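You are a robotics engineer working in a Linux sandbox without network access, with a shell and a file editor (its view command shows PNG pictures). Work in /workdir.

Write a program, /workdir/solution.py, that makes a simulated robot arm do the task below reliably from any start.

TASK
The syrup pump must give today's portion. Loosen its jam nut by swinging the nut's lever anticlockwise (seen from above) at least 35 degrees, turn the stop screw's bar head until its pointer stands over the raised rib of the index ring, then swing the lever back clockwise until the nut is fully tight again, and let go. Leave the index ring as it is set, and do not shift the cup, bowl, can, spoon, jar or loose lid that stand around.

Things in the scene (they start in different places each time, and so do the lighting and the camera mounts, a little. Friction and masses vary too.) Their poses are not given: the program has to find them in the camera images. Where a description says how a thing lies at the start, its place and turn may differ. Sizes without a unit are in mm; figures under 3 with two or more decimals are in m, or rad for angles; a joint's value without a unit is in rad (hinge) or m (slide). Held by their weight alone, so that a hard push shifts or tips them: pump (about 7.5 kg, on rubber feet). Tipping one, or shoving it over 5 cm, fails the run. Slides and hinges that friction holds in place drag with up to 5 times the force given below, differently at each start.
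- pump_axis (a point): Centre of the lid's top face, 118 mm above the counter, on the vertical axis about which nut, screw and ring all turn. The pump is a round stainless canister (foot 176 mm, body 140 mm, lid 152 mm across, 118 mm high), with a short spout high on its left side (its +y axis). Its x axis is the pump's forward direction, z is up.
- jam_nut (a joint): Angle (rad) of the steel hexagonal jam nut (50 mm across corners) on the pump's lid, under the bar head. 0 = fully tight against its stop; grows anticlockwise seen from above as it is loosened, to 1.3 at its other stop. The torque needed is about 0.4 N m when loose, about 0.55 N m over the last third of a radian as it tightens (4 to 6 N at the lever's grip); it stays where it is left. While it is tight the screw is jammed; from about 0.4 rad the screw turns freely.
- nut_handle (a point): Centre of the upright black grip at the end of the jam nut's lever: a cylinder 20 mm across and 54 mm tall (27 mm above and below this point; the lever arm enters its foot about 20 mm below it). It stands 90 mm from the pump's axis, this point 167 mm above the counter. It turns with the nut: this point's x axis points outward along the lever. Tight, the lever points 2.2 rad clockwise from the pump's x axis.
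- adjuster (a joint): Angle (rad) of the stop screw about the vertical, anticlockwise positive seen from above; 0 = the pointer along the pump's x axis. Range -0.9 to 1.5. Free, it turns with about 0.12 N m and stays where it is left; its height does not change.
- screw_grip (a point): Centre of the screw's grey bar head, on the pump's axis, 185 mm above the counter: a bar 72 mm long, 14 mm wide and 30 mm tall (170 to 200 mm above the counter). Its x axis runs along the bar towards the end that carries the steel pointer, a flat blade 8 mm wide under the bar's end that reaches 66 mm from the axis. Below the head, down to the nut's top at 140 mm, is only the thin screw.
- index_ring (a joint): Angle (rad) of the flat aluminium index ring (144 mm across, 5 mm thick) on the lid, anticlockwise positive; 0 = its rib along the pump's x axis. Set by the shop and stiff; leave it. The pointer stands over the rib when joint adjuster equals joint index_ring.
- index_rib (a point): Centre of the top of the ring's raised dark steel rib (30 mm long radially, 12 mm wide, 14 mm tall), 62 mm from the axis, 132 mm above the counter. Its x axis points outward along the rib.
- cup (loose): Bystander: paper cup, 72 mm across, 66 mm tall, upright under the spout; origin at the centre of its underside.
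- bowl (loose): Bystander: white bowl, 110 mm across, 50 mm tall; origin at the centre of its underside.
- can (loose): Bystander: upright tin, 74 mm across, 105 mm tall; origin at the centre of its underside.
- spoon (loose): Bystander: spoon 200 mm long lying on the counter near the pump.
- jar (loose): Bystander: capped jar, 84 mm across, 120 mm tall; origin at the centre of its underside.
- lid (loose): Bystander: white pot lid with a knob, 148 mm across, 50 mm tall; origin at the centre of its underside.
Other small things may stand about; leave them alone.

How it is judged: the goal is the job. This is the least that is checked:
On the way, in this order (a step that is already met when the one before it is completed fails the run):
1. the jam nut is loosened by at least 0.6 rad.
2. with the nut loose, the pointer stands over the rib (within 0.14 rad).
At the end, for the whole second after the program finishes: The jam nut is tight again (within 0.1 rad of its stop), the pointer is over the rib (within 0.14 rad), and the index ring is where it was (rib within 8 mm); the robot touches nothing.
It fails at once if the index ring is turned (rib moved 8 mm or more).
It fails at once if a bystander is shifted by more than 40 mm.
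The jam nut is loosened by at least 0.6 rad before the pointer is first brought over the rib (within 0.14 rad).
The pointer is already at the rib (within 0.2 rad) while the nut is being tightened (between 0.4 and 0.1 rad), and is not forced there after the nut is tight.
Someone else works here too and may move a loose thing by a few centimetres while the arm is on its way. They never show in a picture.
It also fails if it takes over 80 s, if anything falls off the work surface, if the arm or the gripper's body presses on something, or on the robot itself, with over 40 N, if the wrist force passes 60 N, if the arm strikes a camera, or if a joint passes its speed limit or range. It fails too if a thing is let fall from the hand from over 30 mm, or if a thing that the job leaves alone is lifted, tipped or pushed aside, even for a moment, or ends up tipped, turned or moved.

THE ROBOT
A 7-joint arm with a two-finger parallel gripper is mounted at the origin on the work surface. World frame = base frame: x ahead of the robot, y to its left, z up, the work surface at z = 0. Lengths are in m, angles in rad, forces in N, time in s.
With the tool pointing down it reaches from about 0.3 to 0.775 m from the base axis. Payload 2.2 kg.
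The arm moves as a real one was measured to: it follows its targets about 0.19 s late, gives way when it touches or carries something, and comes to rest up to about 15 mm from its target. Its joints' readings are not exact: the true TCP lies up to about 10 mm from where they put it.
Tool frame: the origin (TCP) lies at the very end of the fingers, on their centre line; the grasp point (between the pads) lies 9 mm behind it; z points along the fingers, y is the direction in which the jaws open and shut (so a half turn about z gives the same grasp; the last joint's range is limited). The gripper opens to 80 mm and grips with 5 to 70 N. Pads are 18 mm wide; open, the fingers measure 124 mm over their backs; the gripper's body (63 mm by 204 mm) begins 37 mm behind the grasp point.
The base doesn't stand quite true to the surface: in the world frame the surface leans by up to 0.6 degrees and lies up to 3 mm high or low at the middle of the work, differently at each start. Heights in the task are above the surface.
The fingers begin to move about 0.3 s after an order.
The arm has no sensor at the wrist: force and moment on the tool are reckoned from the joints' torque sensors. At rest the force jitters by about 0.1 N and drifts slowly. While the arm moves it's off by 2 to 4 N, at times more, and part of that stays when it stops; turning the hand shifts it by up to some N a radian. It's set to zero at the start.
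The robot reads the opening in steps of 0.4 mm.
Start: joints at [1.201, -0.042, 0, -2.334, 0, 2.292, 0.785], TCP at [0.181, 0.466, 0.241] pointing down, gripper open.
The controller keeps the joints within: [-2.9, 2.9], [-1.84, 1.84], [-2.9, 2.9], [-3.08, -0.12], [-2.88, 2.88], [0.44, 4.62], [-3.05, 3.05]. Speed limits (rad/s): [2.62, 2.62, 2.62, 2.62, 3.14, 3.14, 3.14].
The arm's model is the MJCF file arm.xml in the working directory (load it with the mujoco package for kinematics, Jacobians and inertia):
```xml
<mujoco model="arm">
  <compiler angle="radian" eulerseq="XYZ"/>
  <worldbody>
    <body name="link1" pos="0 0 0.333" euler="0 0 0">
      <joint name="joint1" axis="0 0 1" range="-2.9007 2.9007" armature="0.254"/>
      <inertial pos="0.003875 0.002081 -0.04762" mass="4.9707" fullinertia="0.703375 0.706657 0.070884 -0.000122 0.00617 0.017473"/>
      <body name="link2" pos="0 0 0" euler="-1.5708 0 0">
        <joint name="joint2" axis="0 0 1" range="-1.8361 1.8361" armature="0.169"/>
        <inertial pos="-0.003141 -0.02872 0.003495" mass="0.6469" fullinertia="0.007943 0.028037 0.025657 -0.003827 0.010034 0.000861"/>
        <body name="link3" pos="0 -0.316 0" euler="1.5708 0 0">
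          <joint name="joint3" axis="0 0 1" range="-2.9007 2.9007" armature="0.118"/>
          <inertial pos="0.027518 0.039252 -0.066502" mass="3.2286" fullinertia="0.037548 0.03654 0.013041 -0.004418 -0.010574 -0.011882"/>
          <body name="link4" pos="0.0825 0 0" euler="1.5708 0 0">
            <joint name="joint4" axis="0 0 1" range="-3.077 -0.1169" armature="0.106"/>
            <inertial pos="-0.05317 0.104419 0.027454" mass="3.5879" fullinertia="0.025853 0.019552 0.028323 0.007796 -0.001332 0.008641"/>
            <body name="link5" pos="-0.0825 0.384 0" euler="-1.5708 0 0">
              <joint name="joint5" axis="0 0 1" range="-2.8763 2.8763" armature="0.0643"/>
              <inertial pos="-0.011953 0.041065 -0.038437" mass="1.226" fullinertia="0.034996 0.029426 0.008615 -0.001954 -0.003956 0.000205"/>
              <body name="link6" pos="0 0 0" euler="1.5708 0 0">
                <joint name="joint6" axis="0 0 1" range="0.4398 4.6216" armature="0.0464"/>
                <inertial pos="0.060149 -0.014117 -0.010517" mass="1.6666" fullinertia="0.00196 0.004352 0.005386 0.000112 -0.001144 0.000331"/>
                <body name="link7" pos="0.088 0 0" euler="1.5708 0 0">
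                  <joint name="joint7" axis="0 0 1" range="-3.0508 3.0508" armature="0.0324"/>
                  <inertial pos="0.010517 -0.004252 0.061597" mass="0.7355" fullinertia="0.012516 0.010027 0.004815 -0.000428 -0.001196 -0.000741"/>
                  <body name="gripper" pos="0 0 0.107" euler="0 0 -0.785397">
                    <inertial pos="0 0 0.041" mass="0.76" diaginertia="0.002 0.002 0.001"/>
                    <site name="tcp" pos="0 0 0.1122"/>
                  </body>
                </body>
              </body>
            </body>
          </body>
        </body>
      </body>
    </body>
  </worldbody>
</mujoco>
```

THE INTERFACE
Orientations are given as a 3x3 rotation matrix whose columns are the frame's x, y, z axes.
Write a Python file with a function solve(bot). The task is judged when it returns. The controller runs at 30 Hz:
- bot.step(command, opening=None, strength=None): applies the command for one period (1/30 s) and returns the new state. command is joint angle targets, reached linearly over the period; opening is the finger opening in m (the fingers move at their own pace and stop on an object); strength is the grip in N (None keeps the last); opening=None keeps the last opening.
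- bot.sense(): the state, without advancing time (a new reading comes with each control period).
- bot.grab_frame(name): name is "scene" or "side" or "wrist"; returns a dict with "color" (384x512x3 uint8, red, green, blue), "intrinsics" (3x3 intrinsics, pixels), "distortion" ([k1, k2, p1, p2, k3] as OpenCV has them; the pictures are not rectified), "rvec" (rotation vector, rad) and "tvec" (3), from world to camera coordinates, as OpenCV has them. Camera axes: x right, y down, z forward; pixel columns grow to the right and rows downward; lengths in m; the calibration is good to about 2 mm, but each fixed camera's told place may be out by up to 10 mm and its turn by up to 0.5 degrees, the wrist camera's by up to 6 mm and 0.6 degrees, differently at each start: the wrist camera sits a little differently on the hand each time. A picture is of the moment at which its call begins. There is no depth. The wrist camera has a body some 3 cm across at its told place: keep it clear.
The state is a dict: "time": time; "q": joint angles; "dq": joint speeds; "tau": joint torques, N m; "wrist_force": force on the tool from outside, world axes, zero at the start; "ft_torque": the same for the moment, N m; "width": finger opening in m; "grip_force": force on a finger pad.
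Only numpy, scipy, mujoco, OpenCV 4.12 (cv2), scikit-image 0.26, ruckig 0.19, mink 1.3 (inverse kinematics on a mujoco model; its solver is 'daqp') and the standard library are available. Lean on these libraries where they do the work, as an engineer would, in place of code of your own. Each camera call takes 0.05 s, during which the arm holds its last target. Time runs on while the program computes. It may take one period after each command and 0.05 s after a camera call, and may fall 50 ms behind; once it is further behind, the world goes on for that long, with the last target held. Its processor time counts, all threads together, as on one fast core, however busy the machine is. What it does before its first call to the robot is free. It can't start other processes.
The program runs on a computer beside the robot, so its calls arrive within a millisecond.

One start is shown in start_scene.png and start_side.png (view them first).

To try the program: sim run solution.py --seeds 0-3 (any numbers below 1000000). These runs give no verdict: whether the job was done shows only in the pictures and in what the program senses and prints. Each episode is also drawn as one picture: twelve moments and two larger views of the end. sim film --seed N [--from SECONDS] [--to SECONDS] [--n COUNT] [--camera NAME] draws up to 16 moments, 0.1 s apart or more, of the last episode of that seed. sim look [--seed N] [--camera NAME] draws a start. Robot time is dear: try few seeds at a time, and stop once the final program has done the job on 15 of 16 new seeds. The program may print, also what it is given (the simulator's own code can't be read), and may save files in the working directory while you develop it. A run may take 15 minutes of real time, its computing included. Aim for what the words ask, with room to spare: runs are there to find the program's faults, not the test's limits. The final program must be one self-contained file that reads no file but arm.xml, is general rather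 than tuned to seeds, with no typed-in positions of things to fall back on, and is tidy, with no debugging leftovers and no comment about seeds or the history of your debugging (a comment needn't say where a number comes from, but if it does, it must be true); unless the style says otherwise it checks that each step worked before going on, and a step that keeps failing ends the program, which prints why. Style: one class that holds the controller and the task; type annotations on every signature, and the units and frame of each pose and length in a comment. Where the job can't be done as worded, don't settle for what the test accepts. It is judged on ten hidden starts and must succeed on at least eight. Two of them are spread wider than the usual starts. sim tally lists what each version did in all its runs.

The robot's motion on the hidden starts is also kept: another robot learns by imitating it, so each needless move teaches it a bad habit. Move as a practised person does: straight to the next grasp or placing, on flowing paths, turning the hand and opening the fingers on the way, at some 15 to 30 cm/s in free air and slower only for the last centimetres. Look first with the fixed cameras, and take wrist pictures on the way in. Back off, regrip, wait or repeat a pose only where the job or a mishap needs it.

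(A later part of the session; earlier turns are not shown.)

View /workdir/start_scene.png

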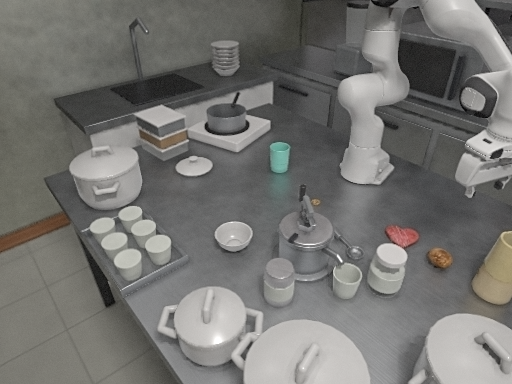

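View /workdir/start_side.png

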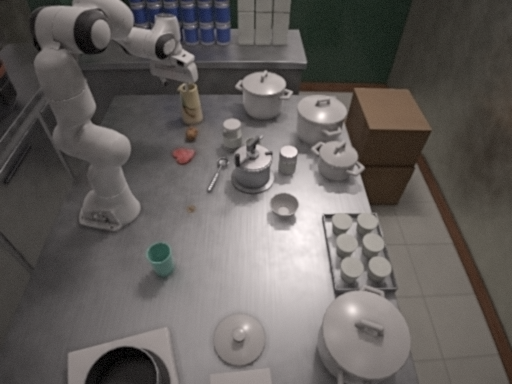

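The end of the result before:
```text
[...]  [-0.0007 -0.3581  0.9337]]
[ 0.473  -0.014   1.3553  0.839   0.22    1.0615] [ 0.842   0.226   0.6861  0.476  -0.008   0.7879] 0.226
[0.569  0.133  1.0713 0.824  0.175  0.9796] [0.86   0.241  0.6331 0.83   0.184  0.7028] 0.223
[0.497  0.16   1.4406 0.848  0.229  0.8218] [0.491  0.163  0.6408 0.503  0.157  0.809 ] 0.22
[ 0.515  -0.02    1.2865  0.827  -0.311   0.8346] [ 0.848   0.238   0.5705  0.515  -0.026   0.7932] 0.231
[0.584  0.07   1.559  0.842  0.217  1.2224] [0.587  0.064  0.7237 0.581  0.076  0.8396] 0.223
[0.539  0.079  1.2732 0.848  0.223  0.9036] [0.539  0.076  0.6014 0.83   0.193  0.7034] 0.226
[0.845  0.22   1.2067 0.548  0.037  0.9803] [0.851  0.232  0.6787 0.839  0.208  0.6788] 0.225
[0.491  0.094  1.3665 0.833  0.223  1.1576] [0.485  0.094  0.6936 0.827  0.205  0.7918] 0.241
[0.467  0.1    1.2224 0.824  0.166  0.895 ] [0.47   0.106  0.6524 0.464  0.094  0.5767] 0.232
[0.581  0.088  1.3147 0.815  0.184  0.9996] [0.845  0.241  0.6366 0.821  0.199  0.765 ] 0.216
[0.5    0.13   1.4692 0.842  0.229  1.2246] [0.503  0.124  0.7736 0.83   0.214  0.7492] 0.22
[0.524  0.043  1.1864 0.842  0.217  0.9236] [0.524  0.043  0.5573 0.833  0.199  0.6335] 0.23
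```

```bash
cd /workdir; cat > dev/fing.py <<'E'
import pickle,glob,cv2,numpy as np
fs=sorted(glob.glob('data/snap*'));t=[]
for f in fs:
    c=pickle.load(open(f,'rb'))['wrist']['color'][:,:,::-1]
    t.append(cv2.resize(np.hstack([c[255:375,30:150],c[255:375,285:405]]),None,fx=2.6,fy=2.6,interpolation=cv2.INTER_CUBIC))
cv2.imwrite('pics/f.png',np.vstack([np.hstack(t[i:i+3]) for i in (0,3,6,9)]))
E
python dev/fing.py
```

View /workdir/pics/f.png

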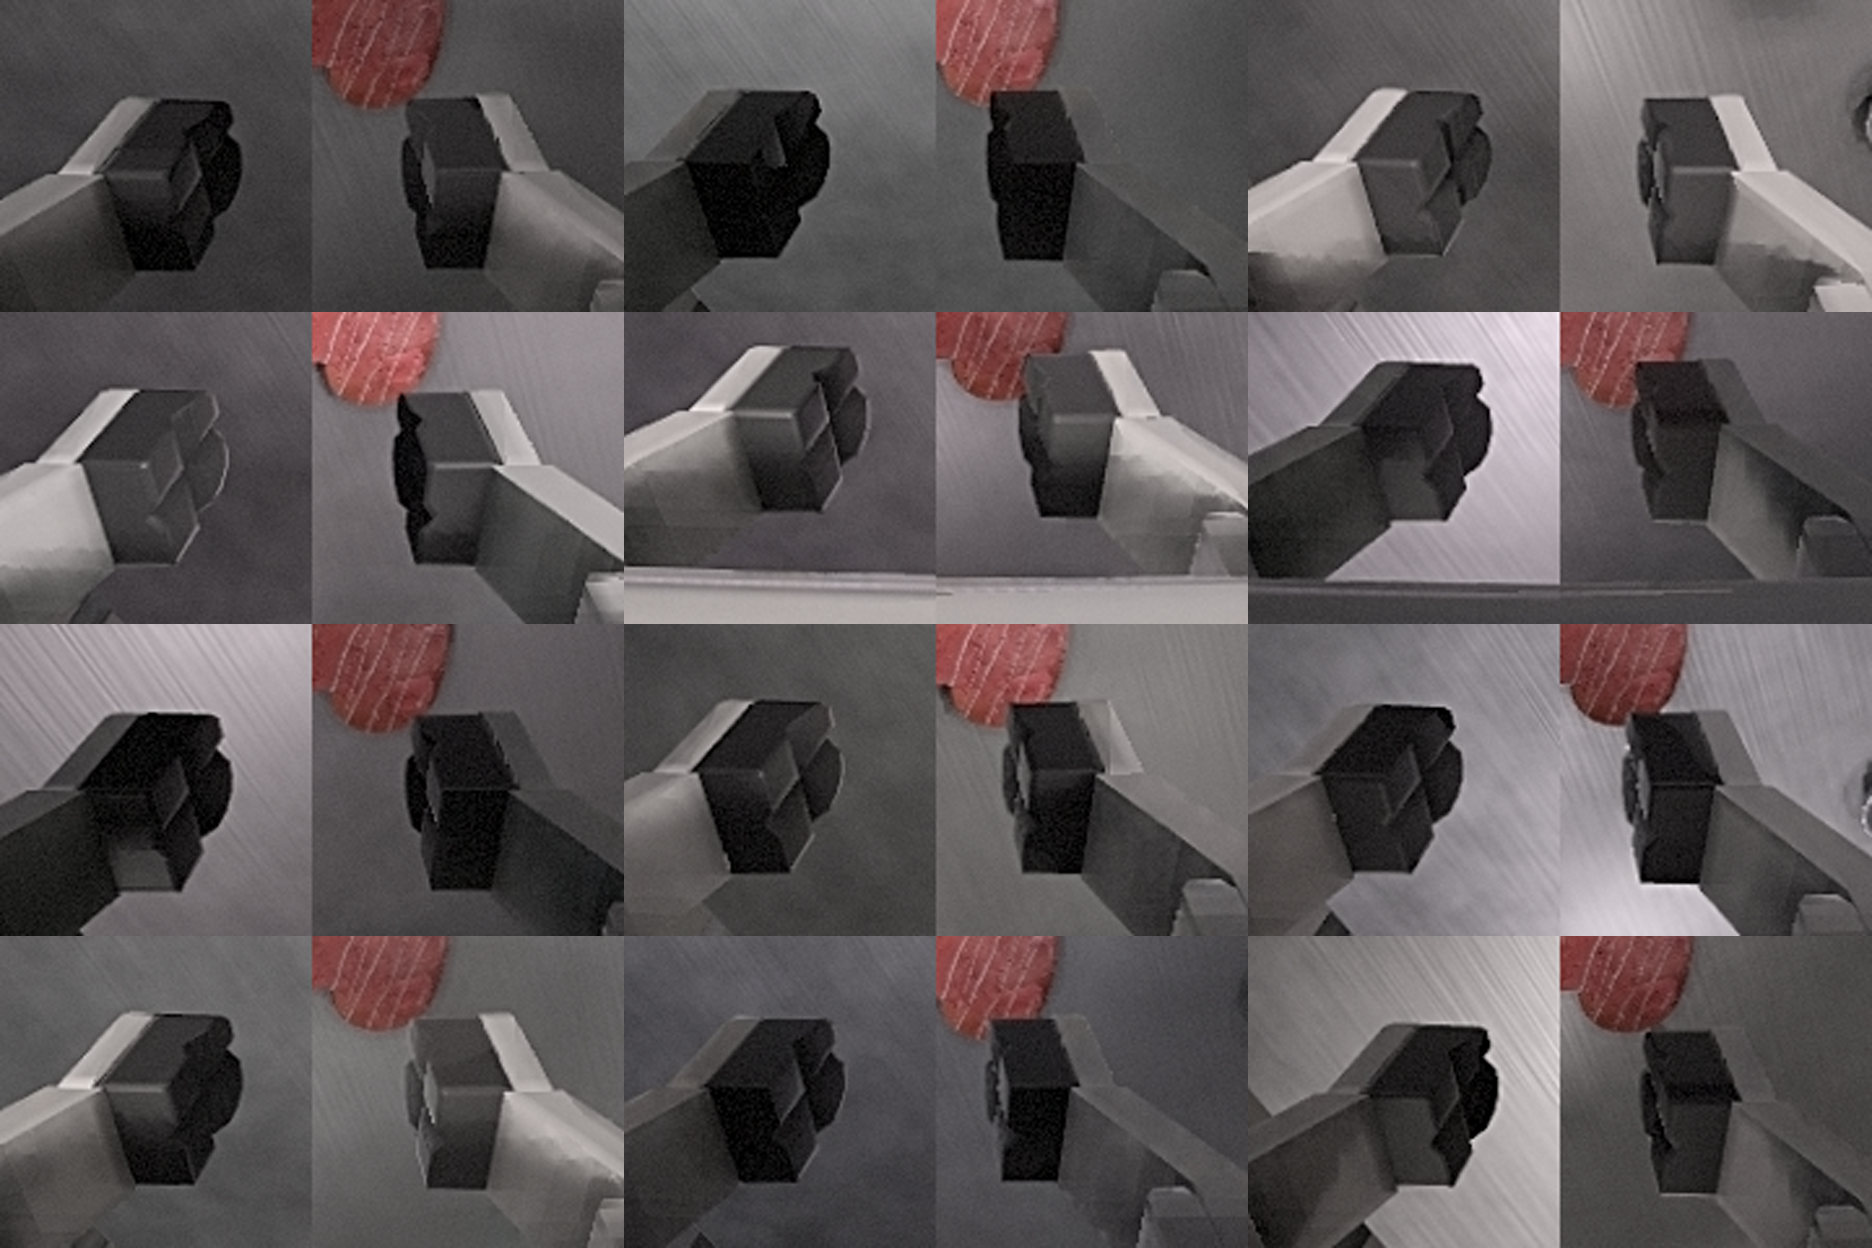

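```bash
cd /workdir; cat > dev/hover.py <<'E'
import pickle,cv2,numpy as np,mujoco,time,os
from scipy.spatial.transform import Rotation as Ro
from scipy.interpolate import CubicSpline
m=mujoco.MjModel.from_xml_path('arm.xml');D=mujoco.MjData(m)
def fk(q):
    D.qpos[:]=q;mujoco.mj_kinematics(m,D);mujoco.mj_comPos(m,D);return D.site_xpos[0].copy(),D.site_xmat[0].reshape(3,3).copy()
def ik(q,p,yaw):
    R=np.array([[np.cos(yaw),np.sin(yaw),0],[np.sin(yaw),-np.cos(yaw),0],[0,0,-1]]);q=q.copy()
    for i in range(4):
        pp,RR=fk(q);J=np.zeros((6,7));mujoco.mj_jacSite(m,D,J[:3],J[3:],0);J[:,2]=0
        q+=np.linalg.pinv(J)@np.r_[p-pp,Ro.from_matrix(R@RR.T).as_rotvec()]
    return q
def proj(d,P):
    Rc=cv2.Rodrigues(np.array(d['rvec']))[0];X=P@Rc.T+d['tvec'];x=X[...,:2]/X[...,2:]
    r2=(x*x).sum(-1,keepdims=True);x=x*(1+d['distortion'][0]*r2);K=d['intrinsics']
    return (x*[K[0,0],K[1,1]]+K[:2,2]).astype(np.float32)
res=.003
xs=np.arange(.3,.75,res);ys=np.arange(-.3,.4,res)
def ring(d,g,z,r):
    X,Y=np.meshgrid(xs,ys);uv=proj(d,np.dstack([X,Y,np.full_like(X,z)]))
    o=cv2.remap(g,uv,None,cv2.INTER_LINEAR,borderMode=cv2.BORDER_REPLICATE)
    gx=cv2.Sobel(o,-1,1,0)/8;gy=cv2.Sobel(o,-1,0,1)/8
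    s=gx*gx+gy*gy+.02**2
    a=(gx*gx-gy*gy)/s;b=2*gx*gy/s
    k=np.arange(-33,34)*res;U,V=np.meshgrid(k,k);rr=np.hypot(U,V);t=np.arctan2(V,U)
    w=np.exp(-.5*((rr-r)/.002)**2);w/=w.sum()
    return cv2.filter2D(a,-1,w*np.cos(2*t))+cv2.filter2D(b,-1,w*np.sin(2*t))
def solve(bot):
    d={n:bot.grab_frame(n) for n in ("scene","side","wrist")};s=bot.sense();d['s']=s
    T=0
    for n in ('scene','side'):
        g=np.log(cv2.cvtColor(d[n]['color'],cv2.COLOR_RGB2GRAY).astype(np.float32)+10)
        T=T+cv2.GaussianBlur(cv2.dilate(ring(d[n],g,.118,.075)+ring(d[n],g,.008,.088)*.6,np.ones((7,7))),(0,0),1)
    i,j=np.unravel_index(T.argmax(),T.shape);c=np.array([xs[j],ys[i]]);print(c)
    q=s['q'].copy();log=[];fr=[]
    def go(W,T,shots):
        nonlocal q
        W=np.array(W);L=np.r_[0,np.cumsum(np.linalg.norm(np.diff(W[:,:3],axis=0),axis=1))];sp=CubicSpline(L/L[-1],W,bc_type='natural');N=int(T*30)
        for k in range(1,N+1):
            u=k/N;w=sp(u**3*(10-15*u+6*u*u));q=ik(q,w[:3],w[3]);s=bot.step(q);log.append((q.copy(),s))
            if k in [int(x*N) for x in shots]: fr.append((bot.sense(),bot.grab_frame('wrist')))
    def hold(T):
        for k in range(int(T*30)): log.append((q.copy(),bot.step(q)))
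        fr.append((bot.sense(),bot.grab_frame('wrist')))
    e=np.array([np.cos(-2.2),np.sin(-2.2)])
    A=[*fk(q)[0],1.2];B=[*(c+.06*e),.27,.94];C=[*(c+.09*e),.225,.94]
    go([A,[*(c*.7+.3*np.array(A[:2])),.30,1.],B],2.8,[.6,.7,.8,.9]);hold(.7)
    go([B,C],.7,[]);hold(.6)
    E=[*c,.225,1.0];go([C,E],.9,[]);hold(.6)
    d['fr']=fr;d['log']=log;d['c']=c
    pickle.dump(d,open('data/hov_%.3f_%.3f.pkl'%tuple(c),'wb'))
E
sim run dev/hover.py --seeds 0-11 | grep -v printed; ls data
```

```text
seed 0: ran (8.18 s, 0.08 s of it while the program computed)
  peaks (forces smoothed over 0.04 s; joint_speed as a share of its limit): {'wrist_N': 1.71, 'joint_speed': 0.36}
    [ 0.471 -0.012]
seed 1: ran (8.17 s, 0.07 s of it while the program computed)
  peaks (forces smoothed over 0.04 s; joint_speed as a share of its limit): {'wrist_N': 1.5, 'joint_speed': 0.27}
    [0.567 0.135]
seed 2: ran (8.1 s)
  peaks (forces smoothed over 0.04 s; joint_speed as a share of its limit): {'wrist_N': 1.28, 'joint_speed': 0.24}
    [0.495 0.159]
seed 3: ran (8.1 s)
  peaks (forces smoothed over 0.04 s; joint_speed as a share of its limit): {'wrist_N': 1.81, 'joint_speed': 0.37}
    [ 0.516 -0.021]
seed 4: ran (8.1 s)
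  peaks (forces smoothed over 0.04 s; joint_speed as a share of its limit): {'wrist_N': 1.57, 'joint_speed': 0.3}
    [0.54  0.078]
seed 5: ran (8.16 s, 0.06 s of it while the program computed)
  peaks (forces smoothed over 0.04 s; joint_speed as a share of its limit): {'wrist_N': 1.64, 'joint_speed': 0.3}
    [0.585 0.072]
seed 6: ran (8.16 s, 0.06 s of it while the program computed)
  peaks (forces smoothed over 0.04 s; joint_speed as a share of its limit): {'wrist_N': 1.66, 'joint_speed': 0.32}
    [0.549 0.039]
seed 7: ran (8.17 s, 0.07 s of it while the program computed)
  peaks (forces smoothed over 0.04 s; joint_speed as a share of its limit): {'wrist_N': 1.46, 'joint_speed': 0.29}
    [0.489 0.093]
seed 8: ran (8.16 s, 0.06 s of it while the program computed)
  peaks (forces smoothed over 0.04 s; joint_speed as a share of its limit): {'wrist_N': 1.43, 'joint_speed': 0.28}
    [0.468 0.099]
seed 9: ran (8.17 s, 0.07 s of it while the program computed)
  peaks (forces smoothed over 0.04 s; joint_speed as a share of its limit): {'wrist_N': 1.59, 'joint_speed': 0.3}
    [0.579 0.087]
seed 10: ran (8.1 s)
  peaks (forces smoothed over 0.04 s; joint_speed as a share of its limit): {'wrist_N': 1.37, 'joint_speed': 0.26}
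    [0.501 0.129]
seed 11: ran (8.16 s, 0.06 s of it while the program computed)
  peaks (forces smoothed over 0.04 s; joint_speed as a share of its limit): {'wrist_N': 1.64, 'joint_speed': 0.32}
    [0.525 0.042]
seed 0 drawn, picture: /workdir/pics/film_24_0.png
seed 1 drawn, picture: /workdir/pics/film_24_1.png
seed 2 drawn, picture: /workdir/pics/film_24_2.png
seed 3 drawn, picture: /workdir/pics/film_24_3.png
seed 4 drawn, picture: /workdir/pics/film_24_4.png
seed 5 drawn, picture: /workdir/pics/film_24_5.png
seed 6 drawn, picture: /workdir/pics/film_24_6.png
seed 7 drawn, picture: /workdir/pics/film_24_7.png
seed 8 drawn, picture: /workdir/pics/film_24_8.png
seed 9 drawn, picture: /workdir/pics/film_24_9.png
seed 10 drawn, picture: /workdir/pics/film_24_10.png
seed 11 drawn, picture: /workdir/pics/film_24_11.png
12 run
hov_0.468_0.099.pkl
hov_0.471_-0.012.pkl
hov_0.489_0.093.pkl
hov_0.495_0.159.pkl
hov_0.501_0.129.pkl
hov_0.516_-0.021.pkl
hov_0.525_0.042.pkl
hov_0.540_0.078.pkl
hov_0.549_0.039.pkl
hov_0.567_0.135.pkl
hov_0.579_0.087.pkl
hov_0.585_0.072.pkl
snap_1799217845471_944.pkl
snap_1799217845539_946.pkl
snap_1799217875403_1315.pkl
snap_1799217875827_1318.pkl
snap_1799217877817_1319.pkl
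snap_1799217878007_1321.pkl
snap_1799217881097_1571.pkl
snap_1799217882102_1639.pkl
snap_1799217884769_1793.pkl
snap_1799217885166_1796.pkl
snap_1799217887683_2047.pkl
snap_1799217888174_2071.pkl
```

```bash
cd /workdir; cat > dev/v.py <<'E'
import pickle,glob,cv2,numpy as np,sys
sys.path.insert(0,'dev');from hover import fk
np.set_printoptions(precision=1,suppress=True,linewidth=200)
fs=sorted(glob.glob('data/hov*'))
d=pickle.load(open(fs[1],'rb'))
t=[f['color'][:,:,::-1] for s,f in d['fr']];t+=[t[0]*0]
cv2.imwrite('pics/a.png',np.vstack([np.hstack(t[:4]),np.hstack(t[4:])]))
t=[cv2.resize(pickle.load(open(f,'rb'))['fr'][4][1]['color'][:320,70:430,::-1],None,fx=1.35,fy=1.35,interpolation=cv2.INTER_CUBIC) for f in fs]
cv2.imwrite('pics/b.png',np.vstack([np.hstack(t[i:i+4]) for i in (0,4,8)]))
for q,s in d['log'][::5]: print('%.2f'%s['time'],fk(q)[0]*1e3,(fk(s['q'])[0]-fk(q)[0])*1e3,(s['q']-q)*1e3,s['wrist_force'])
for f in fs:
    d=pickle.load(open(f,'rb'));print([(fk(s['q'])[0]-fk(q)[0])*1e3 for q,s in (d['log'][104],d['log'][143],d['log'][-1])],(d['log'][-1][1]['q']-d['log'][-1][0])*1e3)
E
python dev/v.py
```

View /workdir/pics/a.png

View /workdir/pics/b.png

```text
0.27 [180.2 464.9 239.9] [-0.  0. -0.] [ 0.   1.5  0.   2.6  0.  -4.2 -1. ] [-0.  -0.1  0. ]
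0.43 [181.4 463.4 240.4] [-1.4  1.  -1.1] [ 3.3  5.2 -0.   4.1  0.  -3.5  1.2] [-0.1 -0.1 -0.2]
0.60 [186.8 456.2 242.6] [-6.8  7.2 -4.4] [18.2 21.9  0.  15.2  0.  -0.1 11.6] [-0.4  0.3 -0.8]
0.77 [198.4 440.5 247.5] [-14.1  19.6 -10.3] [42.1 56.3  0.  38.5 -0.   8.2 34.8] [-2.1  2.   0.1]
0.93 [217.1 415.1 255.3] [-20.4  34.2 -16.6] [69.4 93.4 -0.1 60.5 -0.  24.1 60. ] [-1.8  1.3 -1.5]
1.10 [242.5 380.  265.6] [-25.   47.5 -20.4] [ 98.9 118.4  -1.6  71.1  -0.   43.1  82.7] [-1.2  2.  -1.4]
1.27 [273.  336.2 277.2] [-28.   57.4 -21.2] [129.7 126.2  -4.6  70.1  -0.   51.8 106.1] [-1.2  1.7 -0.4]
1.43 [306.  285.4 288.4] [-28.9  64.3 -19.3] [157.5 115.6  -7.9  58.4  -0.   53.5 128.5] [-0.9  1.5 -0.4]
1.60 [338.4 229.6 296.9] [-27.4  67.9 -15.1] [176.9  89.6 -10.7  40.7  -0.   47.1 145.8] [ 0.4  2.3 -1.5]
1.77 [367.2 171.4 300.7] [-23.6  68.5  -9.1] [183.9  55.4 -12.3  23.8  -0.   33.3 154.9] [ 0.6  1.3 -1.1]
1.98 [390.  113.8 298.8] [-10.6  48.3  -2. ] [131.1  19.3 -12.7   9.9  -0.   15.8 115.4] [ 1.6  0.4 -0.9]
2.15 [406.6  60.4 292.6] [-11.7  53.6   2.7] [144.9  -5.4 -12.8   1.9  -0.   -4.2 130.5] [ 0.5  2.1 -0.1]
2.37 [418.5  14.8 285. ] [-12.2  39.    6.3] [107.8 -33.3 -12.8 -11.1  -0.  -28.6  99.6] [ 0.9 -0.8 -1.1]
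2.53 [426.7 -20.2 278.2] [-14.7  38.1   7.1] [102.1 -52.  -12.8 -26.1  -0.  -34.8  94.5] [0.  1.1 0.5]
2.75 [432.  -43.7 273.5] [-13.4  21.5   2. ] [ 59.3 -44.3 -12.8 -34.1  -0.  -20.6  57. ] [ 1.  -0.   0.1]
2.97 [434.7 -56.2 270.9] [-10.6  11.2  -0.8] [ 34.5 -29.3 -12.8 -28.1  -0.  -12.5  33.9] [ 1.4  1.1 -0.4]
3.13 [435.6 -60.3 270.1] [-8.8  6.  -2.1] [ 22.7 -19.3 -12.8 -21.8  -0.  -10.2  23.2] [ 1.4 -0.6 -0.8]
3.30 [435.7 -60.5 270. ] [-7.5  2.9 -2.9] [ 16.  -12.5 -12.8 -17.2  -0.   -8.8  16.7] [0.7 0.8 0.1]
3.47 [435.7 -60.5 270. ] [-7.1  2.5 -2.9] [ 15.4 -11.2 -12.8 -15.8  -0.   -8.7  15.9] [-0.2  1.   0.4]
3.63 [435.7 -60.5 270. ] [-7.   2.5 -2.8] [ 15.4 -11.2 -12.8 -15.6  -0.   -8.8  15.8] [-0.2  0.9 -0. ]
3.80 [435.7 -60.5 270. ] [-7.   2.5 -2.8] [ 15.4 -11.2 -12.8 -15.6  -0.   -8.8  15.8] [-0.2  0.9  0. ]
4.02 [435.7 -60.5 270. ] [-7.   2.6 -2.7] [ 15.4 -11.2 -12.8 -15.5  -0.   -8.9  15.9] [-0.3  1.   0. ]
4.18 [433.1 -64.  263.5] [-4.5  6.   3.7] [ 24.1 -14.7 -12.8  -0.7  -0.  -27.1  24.3] [-0.4  1.2 -0. ]
4.35 [426.1 -73.7 245.5] [ 3.  13.2 18.9] [ 43.1 -22.  -12.8  35.6  -0.  -69.1  42.4] [ 0.7  0.1 -0.7]
4.52 [419.6 -82.5 229.1] [ 5.5 13.1 20.6] [ 44.2 -21.9 -12.8  41.9  -0.  -75.3  43.8] [1.4 0.1 1.3]
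4.68 [418.  -84.8 225. ] [0.3 5.3 6.1] [ 24.   -5.9 -12.8  16.7  -0.  -39.   25.1] [ 1.5 -0.5  0.1]
4.85 [418.  -84.8 225. ] [-2.7  1.4 -1.9] [ 13.6   4.7 -12.8   4.2  -0.  -19.3  15.1] [ 1.7 -0.4 -0.1]
5.02 [418.  -84.8 225. ] [-2.4  1.4 -2. ] [ 13.5   5.1 -12.3   3.8  -0.  -17.2  14.8] [ 1.   0.1 -0.3]
5.18 [418.  -84.8 225. ] [-2.3  1.5 -2. ] [ 13.5   5.1 -12.1   3.8  -0.  -16.8  14.8] [ 1.  -0.3  0.1]
5.40 [418.2 -84.5 225. ] [-2.5  1.2 -2. ] [ 12.8   4.6 -12.1   3.4  -0.  -16.8  14.3] [ 1.  -0.2  0.1]
5.57 [424.  -76.5 225. ] [-8.2 -6.5 -2. ] [ -8.1  -8.  -11.4  -9.7  -0.  -16.    0. ] [ 1.  -0.7 -0. ]
5.73 [439.  -55.9 225. ] [-21.4 -22.8  -1.6] [-55.5 -41.9  -4.5 -45.5  -0.  -10.6 -34.8] [ 0.8 -2.4  0.9]
5.90 [456.8 -31.5 225. ] [-29.5 -30.8  -0. ] [-75.6 -71.8  -0.4 -75.7  -0.   -4.7 -56.9] [-1.3 -3.2 -0. ]
6.07 [468.5 -15.4 225. ] [-24.6 -21.6   1.1] [-52.6 -66.9   2.6 -70.4  -0.   -0.6 -41.8] [ 1.2 -0.2 -0.6]
6.23 [471. -12. 225.] [-13.3  -5.8  -0.3] [-16.5 -34.7   3.3 -39.3  -0.    0.5 -18.3] [ 0.2 -0.9 -0.7]
6.40 [471. -12. 225.] [-7.4 -0.6 -2.5] [ -4.9 -12.9   3.3 -20.6  -0.    0.5 -11.2] [ 0.6 -0.7  0.3]
6.57 [471. -12. 225.] [-6.3 -0.6 -3. ] [ -4.9  -8.4   3.3 -16.8  -0.    0.5 -11.2] [-0.5 -0.8  0.2]
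6.73 [471. -12. 225.] [-6.1 -0.6 -2.9] [ -4.9  -8.4   3.3 -16.4  -0.    0.5 -11.2] [-0.2  0.2  0.2]
[array([-3.7,  1.4, -0.5]), array([-2.7,  1.1, -1.8]), array([-4.9, -2.7, -3.4])] [ -5.3  -6.7   1.9 -16.8   0.    5.4 -12.1]
[array([-7. ,  2.5, -2.8]), array([-2.3,  1.5, -2. ]), array([-6.1, -0.6, -2.8])] [ -4.9  -8.4   3.4 -16.4  -0.    0.5 -11.2]
[array([-4.9,  1.2, -1.2]), array([-2.5,  0.9, -2. ]), array([-4.4, -2.2, -3.6])] [ -5.   -6.8   2.3 -19.1   0.   12.4 -11.7]
[array([-3.5,  0.9, -0.3]), array([-2.6,  0.7, -2.1]), array([-2.9, -2.7, -4.2])] [ -5.   -6.1   1.7 -22.1   0.   23.5 -12. ]
[array([-4.2,  0.9, -0.7]), array([-2.5,  0.7, -2.1]), array([-3.3, -2.3, -4. ])] [ -4.9  -6.4   2.1 -21.6   0.   21.2 -11.7]
[array([-7.2,  2.3, -2.6]), array([-2.2,  1.2, -2.4]), array([-5. ,  0. , -3.2])] [ -4.2  -8.5   3.8 -20.4   0.   12.4 -10.4]
[array([-7.6,  1.4, -2.5]), array([-2.3,  0.7, -2.3]), array([-4.1, -0.9, -3.7])] [ -4.3  -7.6   3.2 -22.1   0.   19.8 -10.8]
[array([-7.7,  0.8, -2.5]), array([-2.3,  0.5, -2.4]), array([-3.1, -1.1, -4.1])] [ -4.1  -7.3   2.9 -24.7   0.   28.6 -10.8]
[array([-7.6,  1.3, -2.5]), array([-2.2,  0.5, -2.5]), array([-3.5, -0.5, -3.9])] [ -3.9  -7.9   3.4 -24.8   0.   27.  -10.4]
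[array([-7.9, -0.1, -2.4]), array([-2.1,  0.2, -2.7]), array([-2.6, -1.4, -4.2])] [ -3.9  -8.2   2.5 -27.2   0.   33.  -10.8]
[array([-7.8,  0.5, -2.4]), array([-2.1,  0.2, -2.7]), array([-2.8, -0.7, -4.1])] [ -3.5  -8.6   3.  -27.6   0.   33.  -10.4]
[array([-7.8,  0.7, -2.4]), array([-2.1,  0.1, -2.8]), array([-2.9, -0.5, -4. ])] [ -3.4  -8.9   3.1 -27.9   0.   33.1 -10.2]
```

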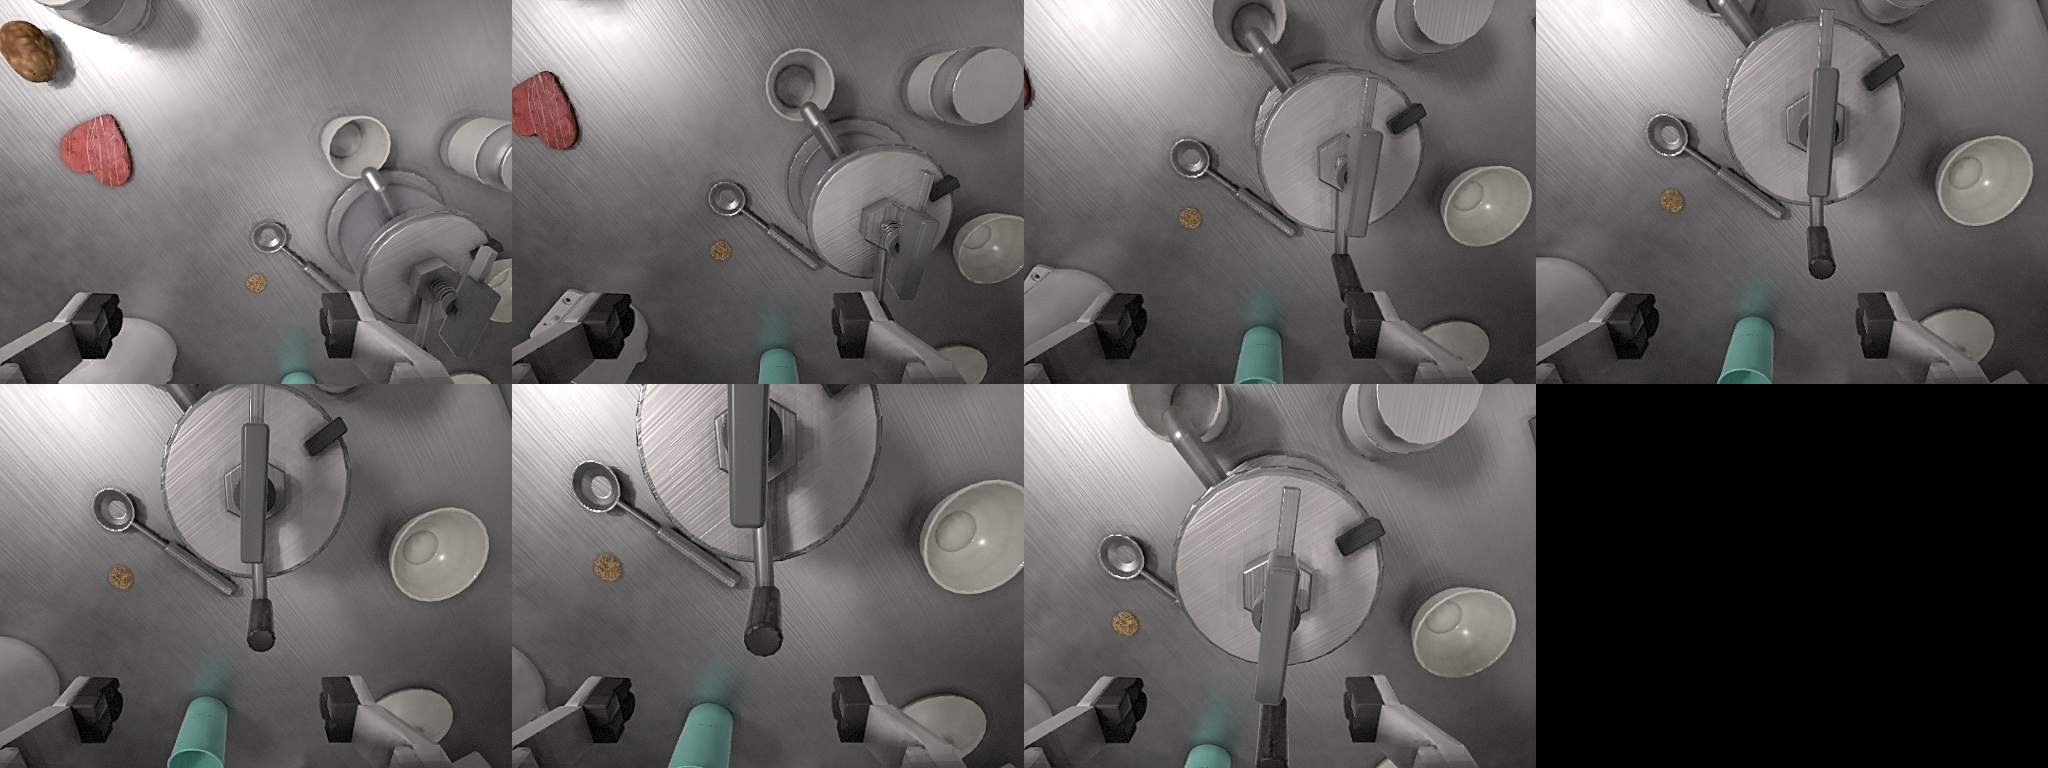

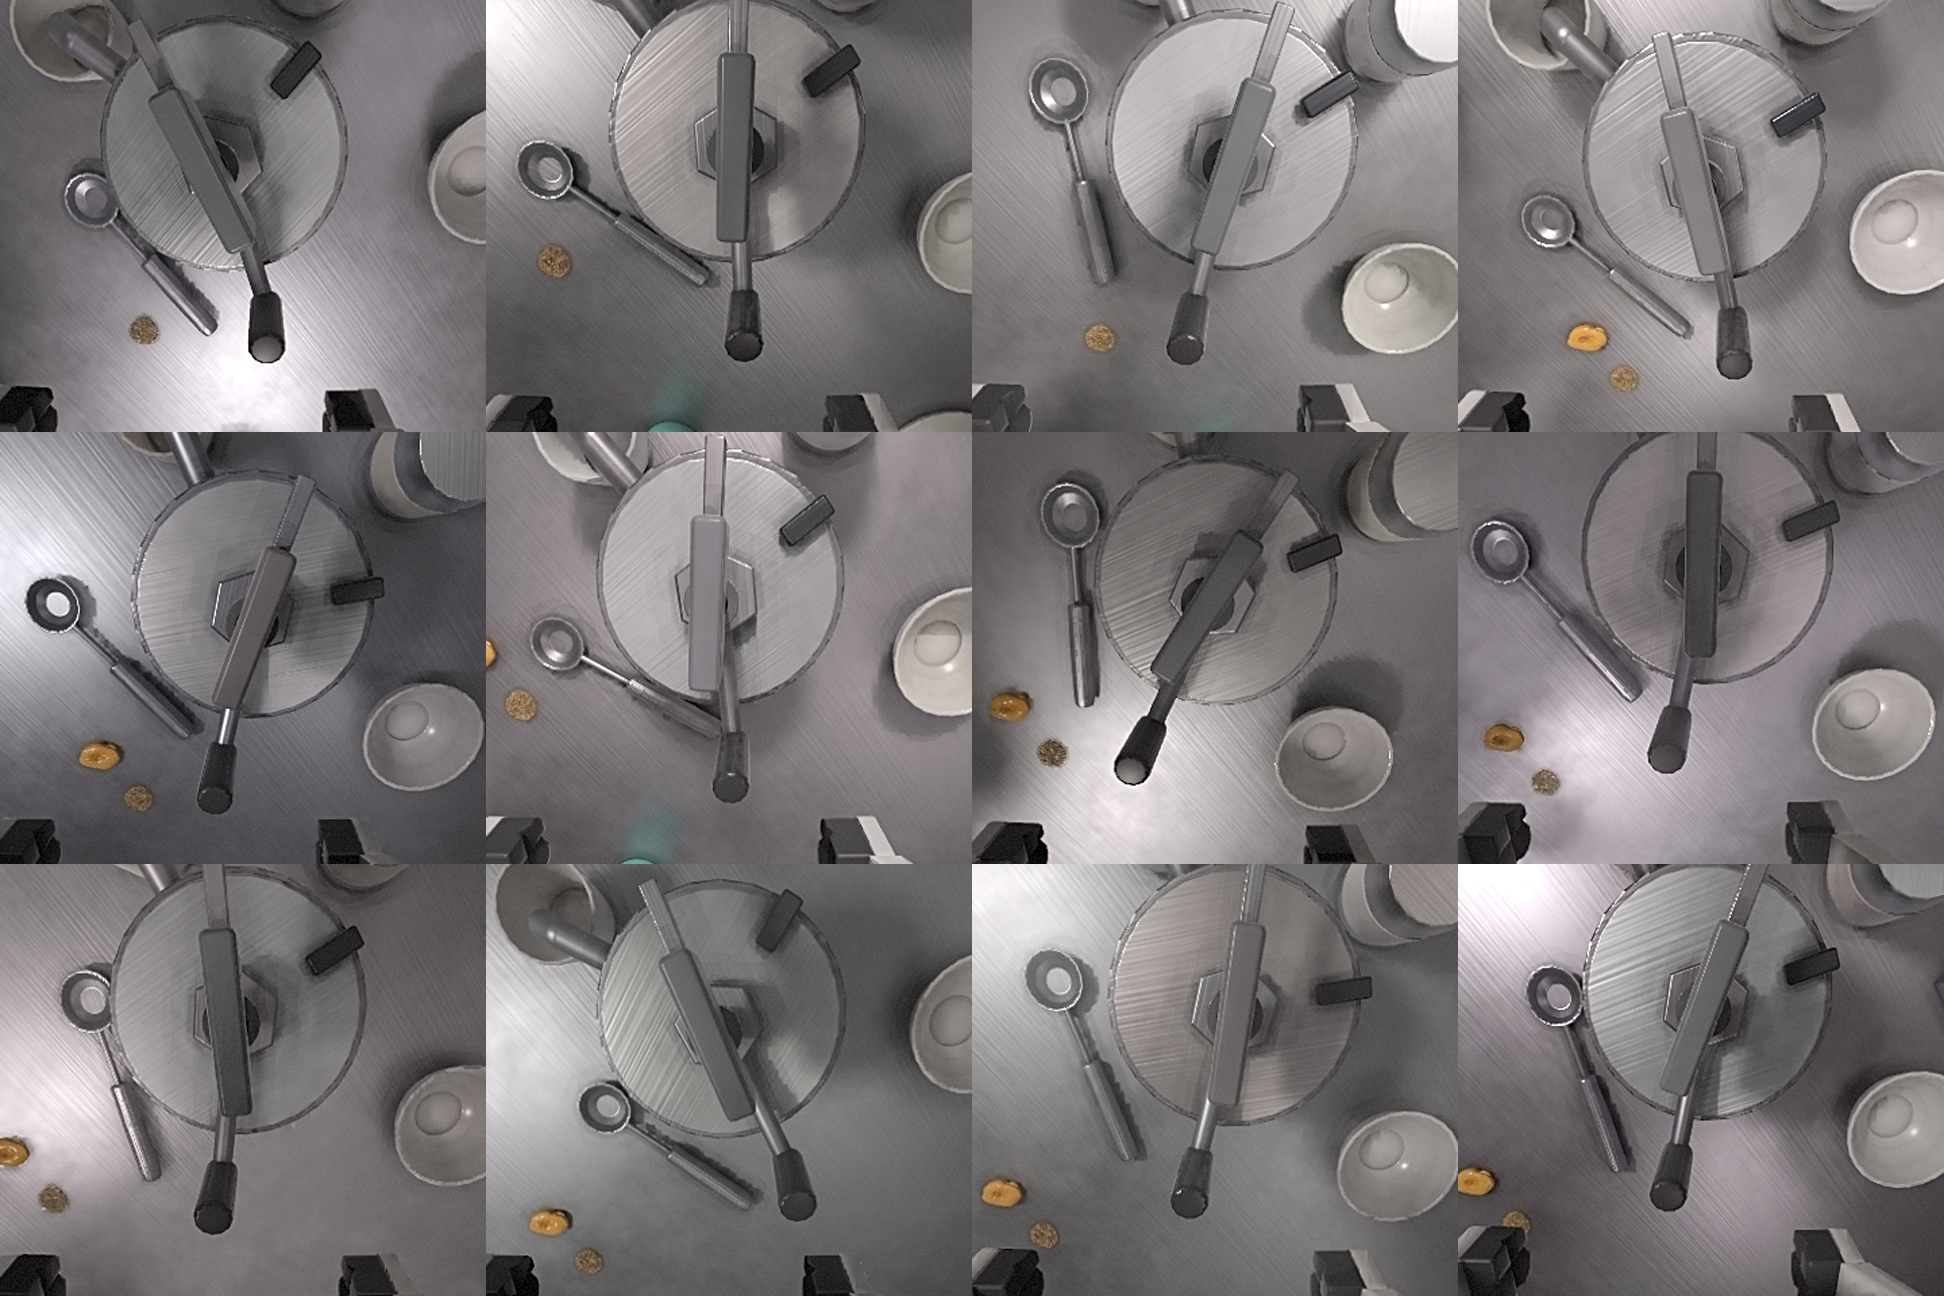

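```bash
cd /workdir; cat > dev/fing2.py <<'E'
import pickle,glob,cv2,numpy as np,sys
fs=sorted(glob.glob('data/hov*'))
t=[]
for i in (5,8):
    d=pickle.load(open(fs[i],'rb'));c=np.mean([f['color'][:,:,::-1] for s,f in d['fr']],0)
    c=(255*(c/255)**.7).astype(np.uint8)
    t.append(cv2.resize(np.hstack([c[265:375,20:140],c[265:375,300:420]]),None,fx=7,fy=7,interpolation=cv2.INTER_CUBIC))
    print([s['width'] for s,f in d['fr']])
cv2.imwrite('pics/f.png',np.vstack(t))
E
python dev/fing2.py
```

View /workdir/pics/f.png

```text
[0.08034, 0.08034, 0.08034, 0.08034, 0.08034, 0.08034, 0.08034]
[0.08034, 0.08034, 0.08034, 0.08034, 0.08034, 0.08034, 0.08034]
```

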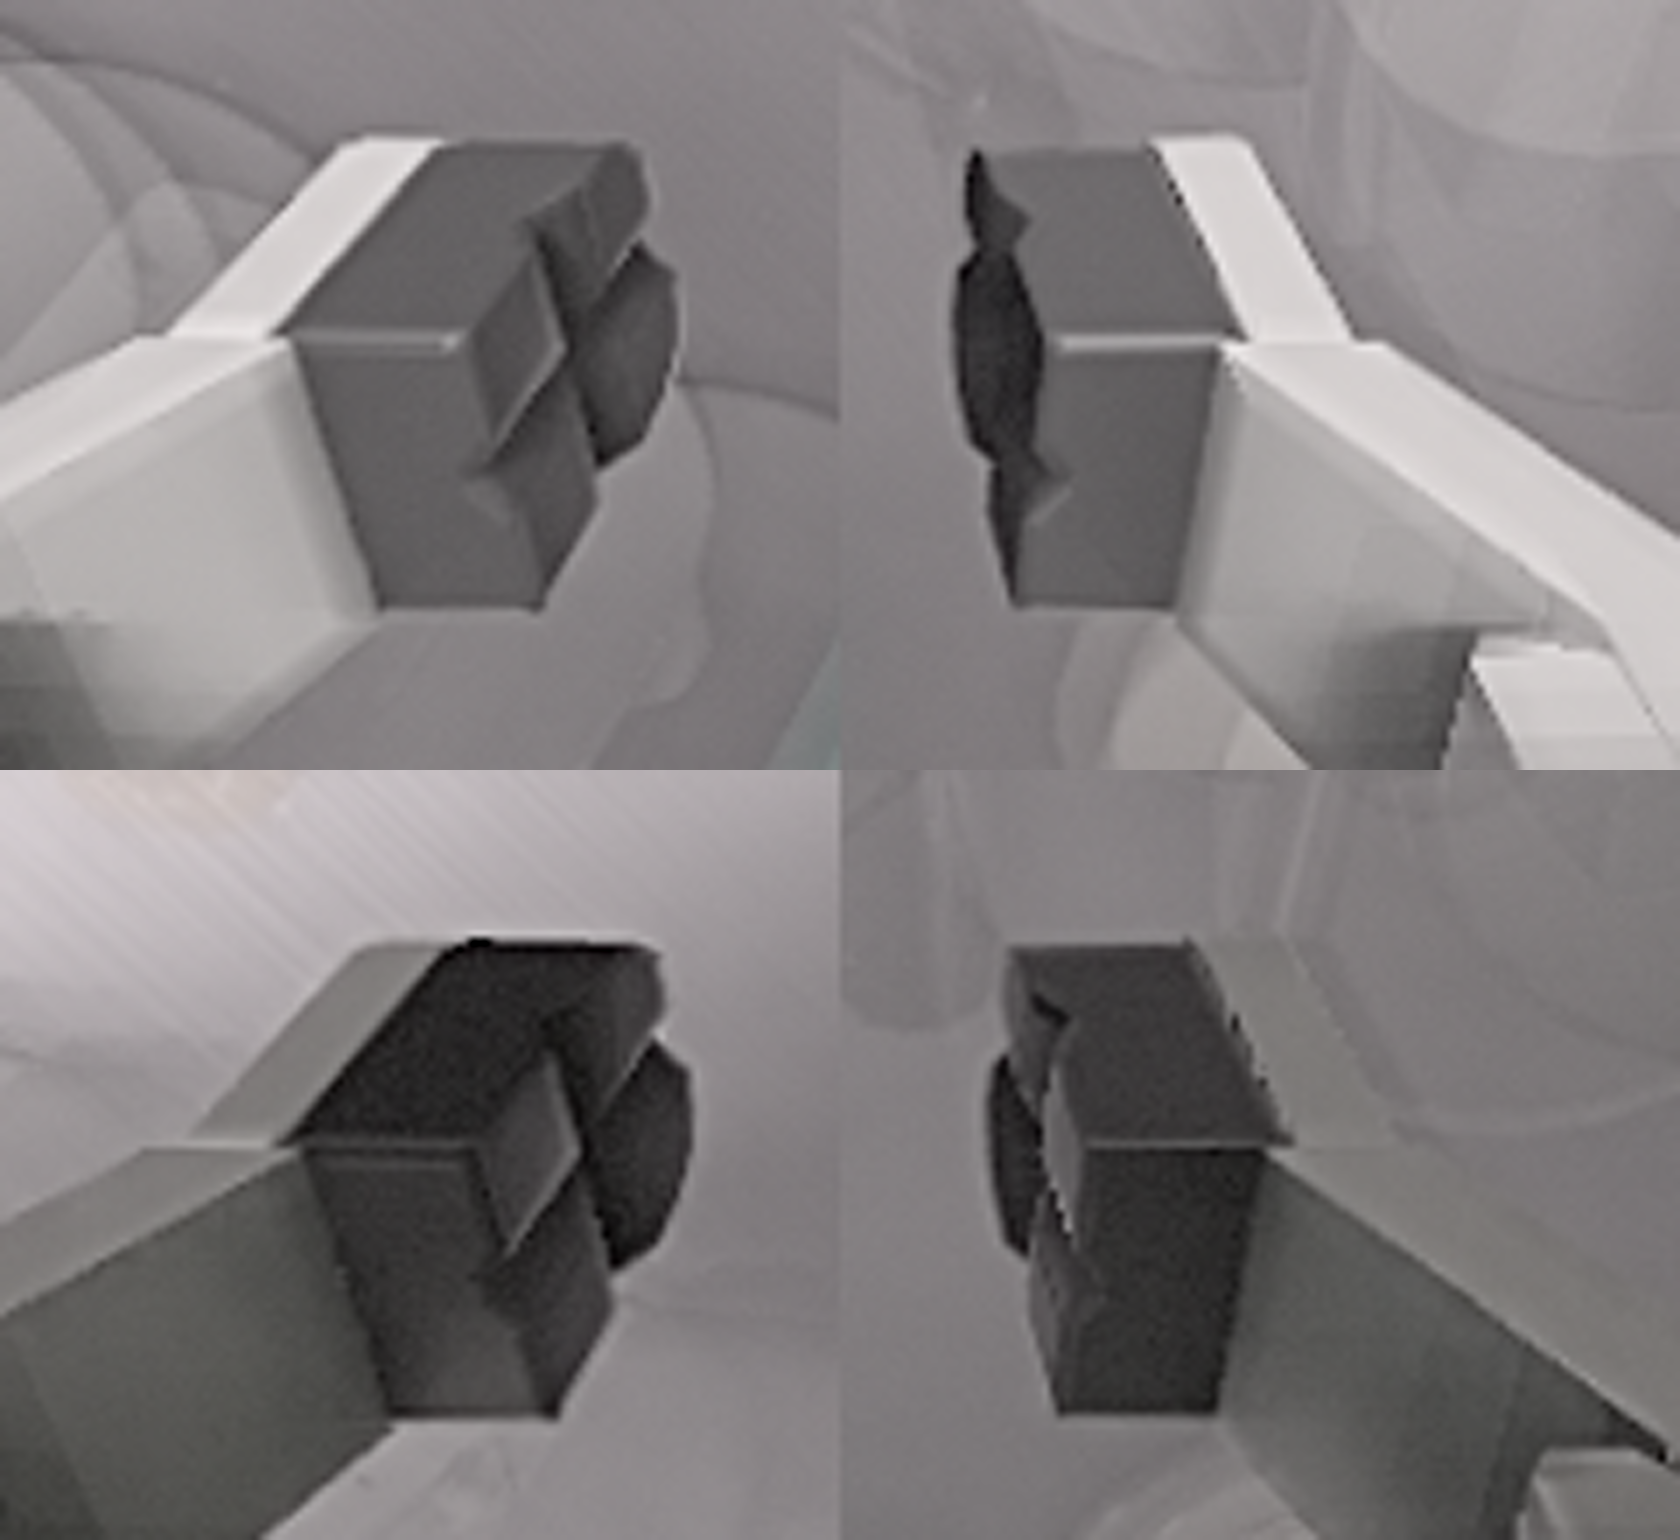

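```bash
cd /workdir; cat > dev/fing3.py <<'E'
import numpy as np,cv2
from scipy.optimize import least_squares
np.set_printoptions(precision=2,suppress=True)
# A tip inner,B tip mid,C tip outer,D top mid,E top inner,F top-x inner,G top-x mid,H top outer
im=[{-1:[(638,143),(447,141),(357,137),(272,335),(467,340),(540,608),(380,608),(165,335)],1:[(975,148),(1150,143),(1242,137),(1243,338),(1045,343),(1013,606),(1175,608),(1355,341)]},
{-1:[(660,948),(452,942),(362,943),(280,1143),(478,1147),(558,1416),(393,1416),(185,1140)],1:[(1008,947),(1192,944),(1280,940),(1292,1142),(1086,1145),(1058,1413),(1218,1414),(1400,1143)]}]
K=np.array([[283.4606,0,255.4006],[0,283.4606,196.752],[0,0,1]])
Rc=np.array([[0.0001,-0.9337,-0.3581],[1,-0.0001,0.0007],[-0.0007,-0.3581,0.9337]]);c=np.array([77.9,16.7,-91.9])
def res(p):
    xh,zt,yb,yc,yd,yg,yh=p[:7];yi=40.17;r=[]
    M=np.array([[xh,yi,0],[xh,yb,0],[xh,yc,0],[xh,yd,zt],[xh,yi,zt],[-xh,yi,zt],[-xh,yg,zt],[xh,yh,zt]])
    for k in (0,1):
        for s in (-1,1):
            X=(M*[1,s,1]-c-p[7+3*k:10+3*k])@Rc
            uv=cv2.projectPoints(X,np.zeros(3),np.zeros(3),K,np.array([-.0334,0,0,0,0]))[0][:,0]
            o=(np.array(im[k][s])-[840*(s>0),770*k]+.5)/7-.5+[300 if s>0 else 20,265]
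            r.append((uv-o).ravel())
    return np.concatenate(r)
s=least_squares(res,[9,-18,50,55,50,49,55,0,0,0,0,0,0]);print(s.x,s.fun.std(),s.fun.reshape(4,-1))
E
python dev/fing3.py
```

```text
[  8.67 -14.85  49.82  54.77  49.94  48.85  55.05   0.24  -0.69   4.2
   0.73  -2.31   6.02] 0.8949510462922797 [[-2.84 -0.47 -0.26 -0.49  0.01 -0.09  0.02  0.04  0.54 -0.14  1.14 -0.7
   0.34 -1.25  0.65 -0.28]
 [ 0.17 -0.58  0.5  -0.02  0.31  0.74  0.52  0.97 -0.53  0.52 -0.82  0.86
   0.4   0.3  -0.23  0.36]
 [-3.79 -1.24  0.85 -0.7   0.94 -1.03  0.58 -0.11  1.15 -0.12  0.81 -0.63
   0.35 -1.2  -0.76 -0.02]
 [ 0.69 -0.52  0.06 -0.26  0.61  0.2   0.09  1.34 -0.25  1.22 -1.6   1.01
   0.23  0.56  0.12  1.  ]]
```

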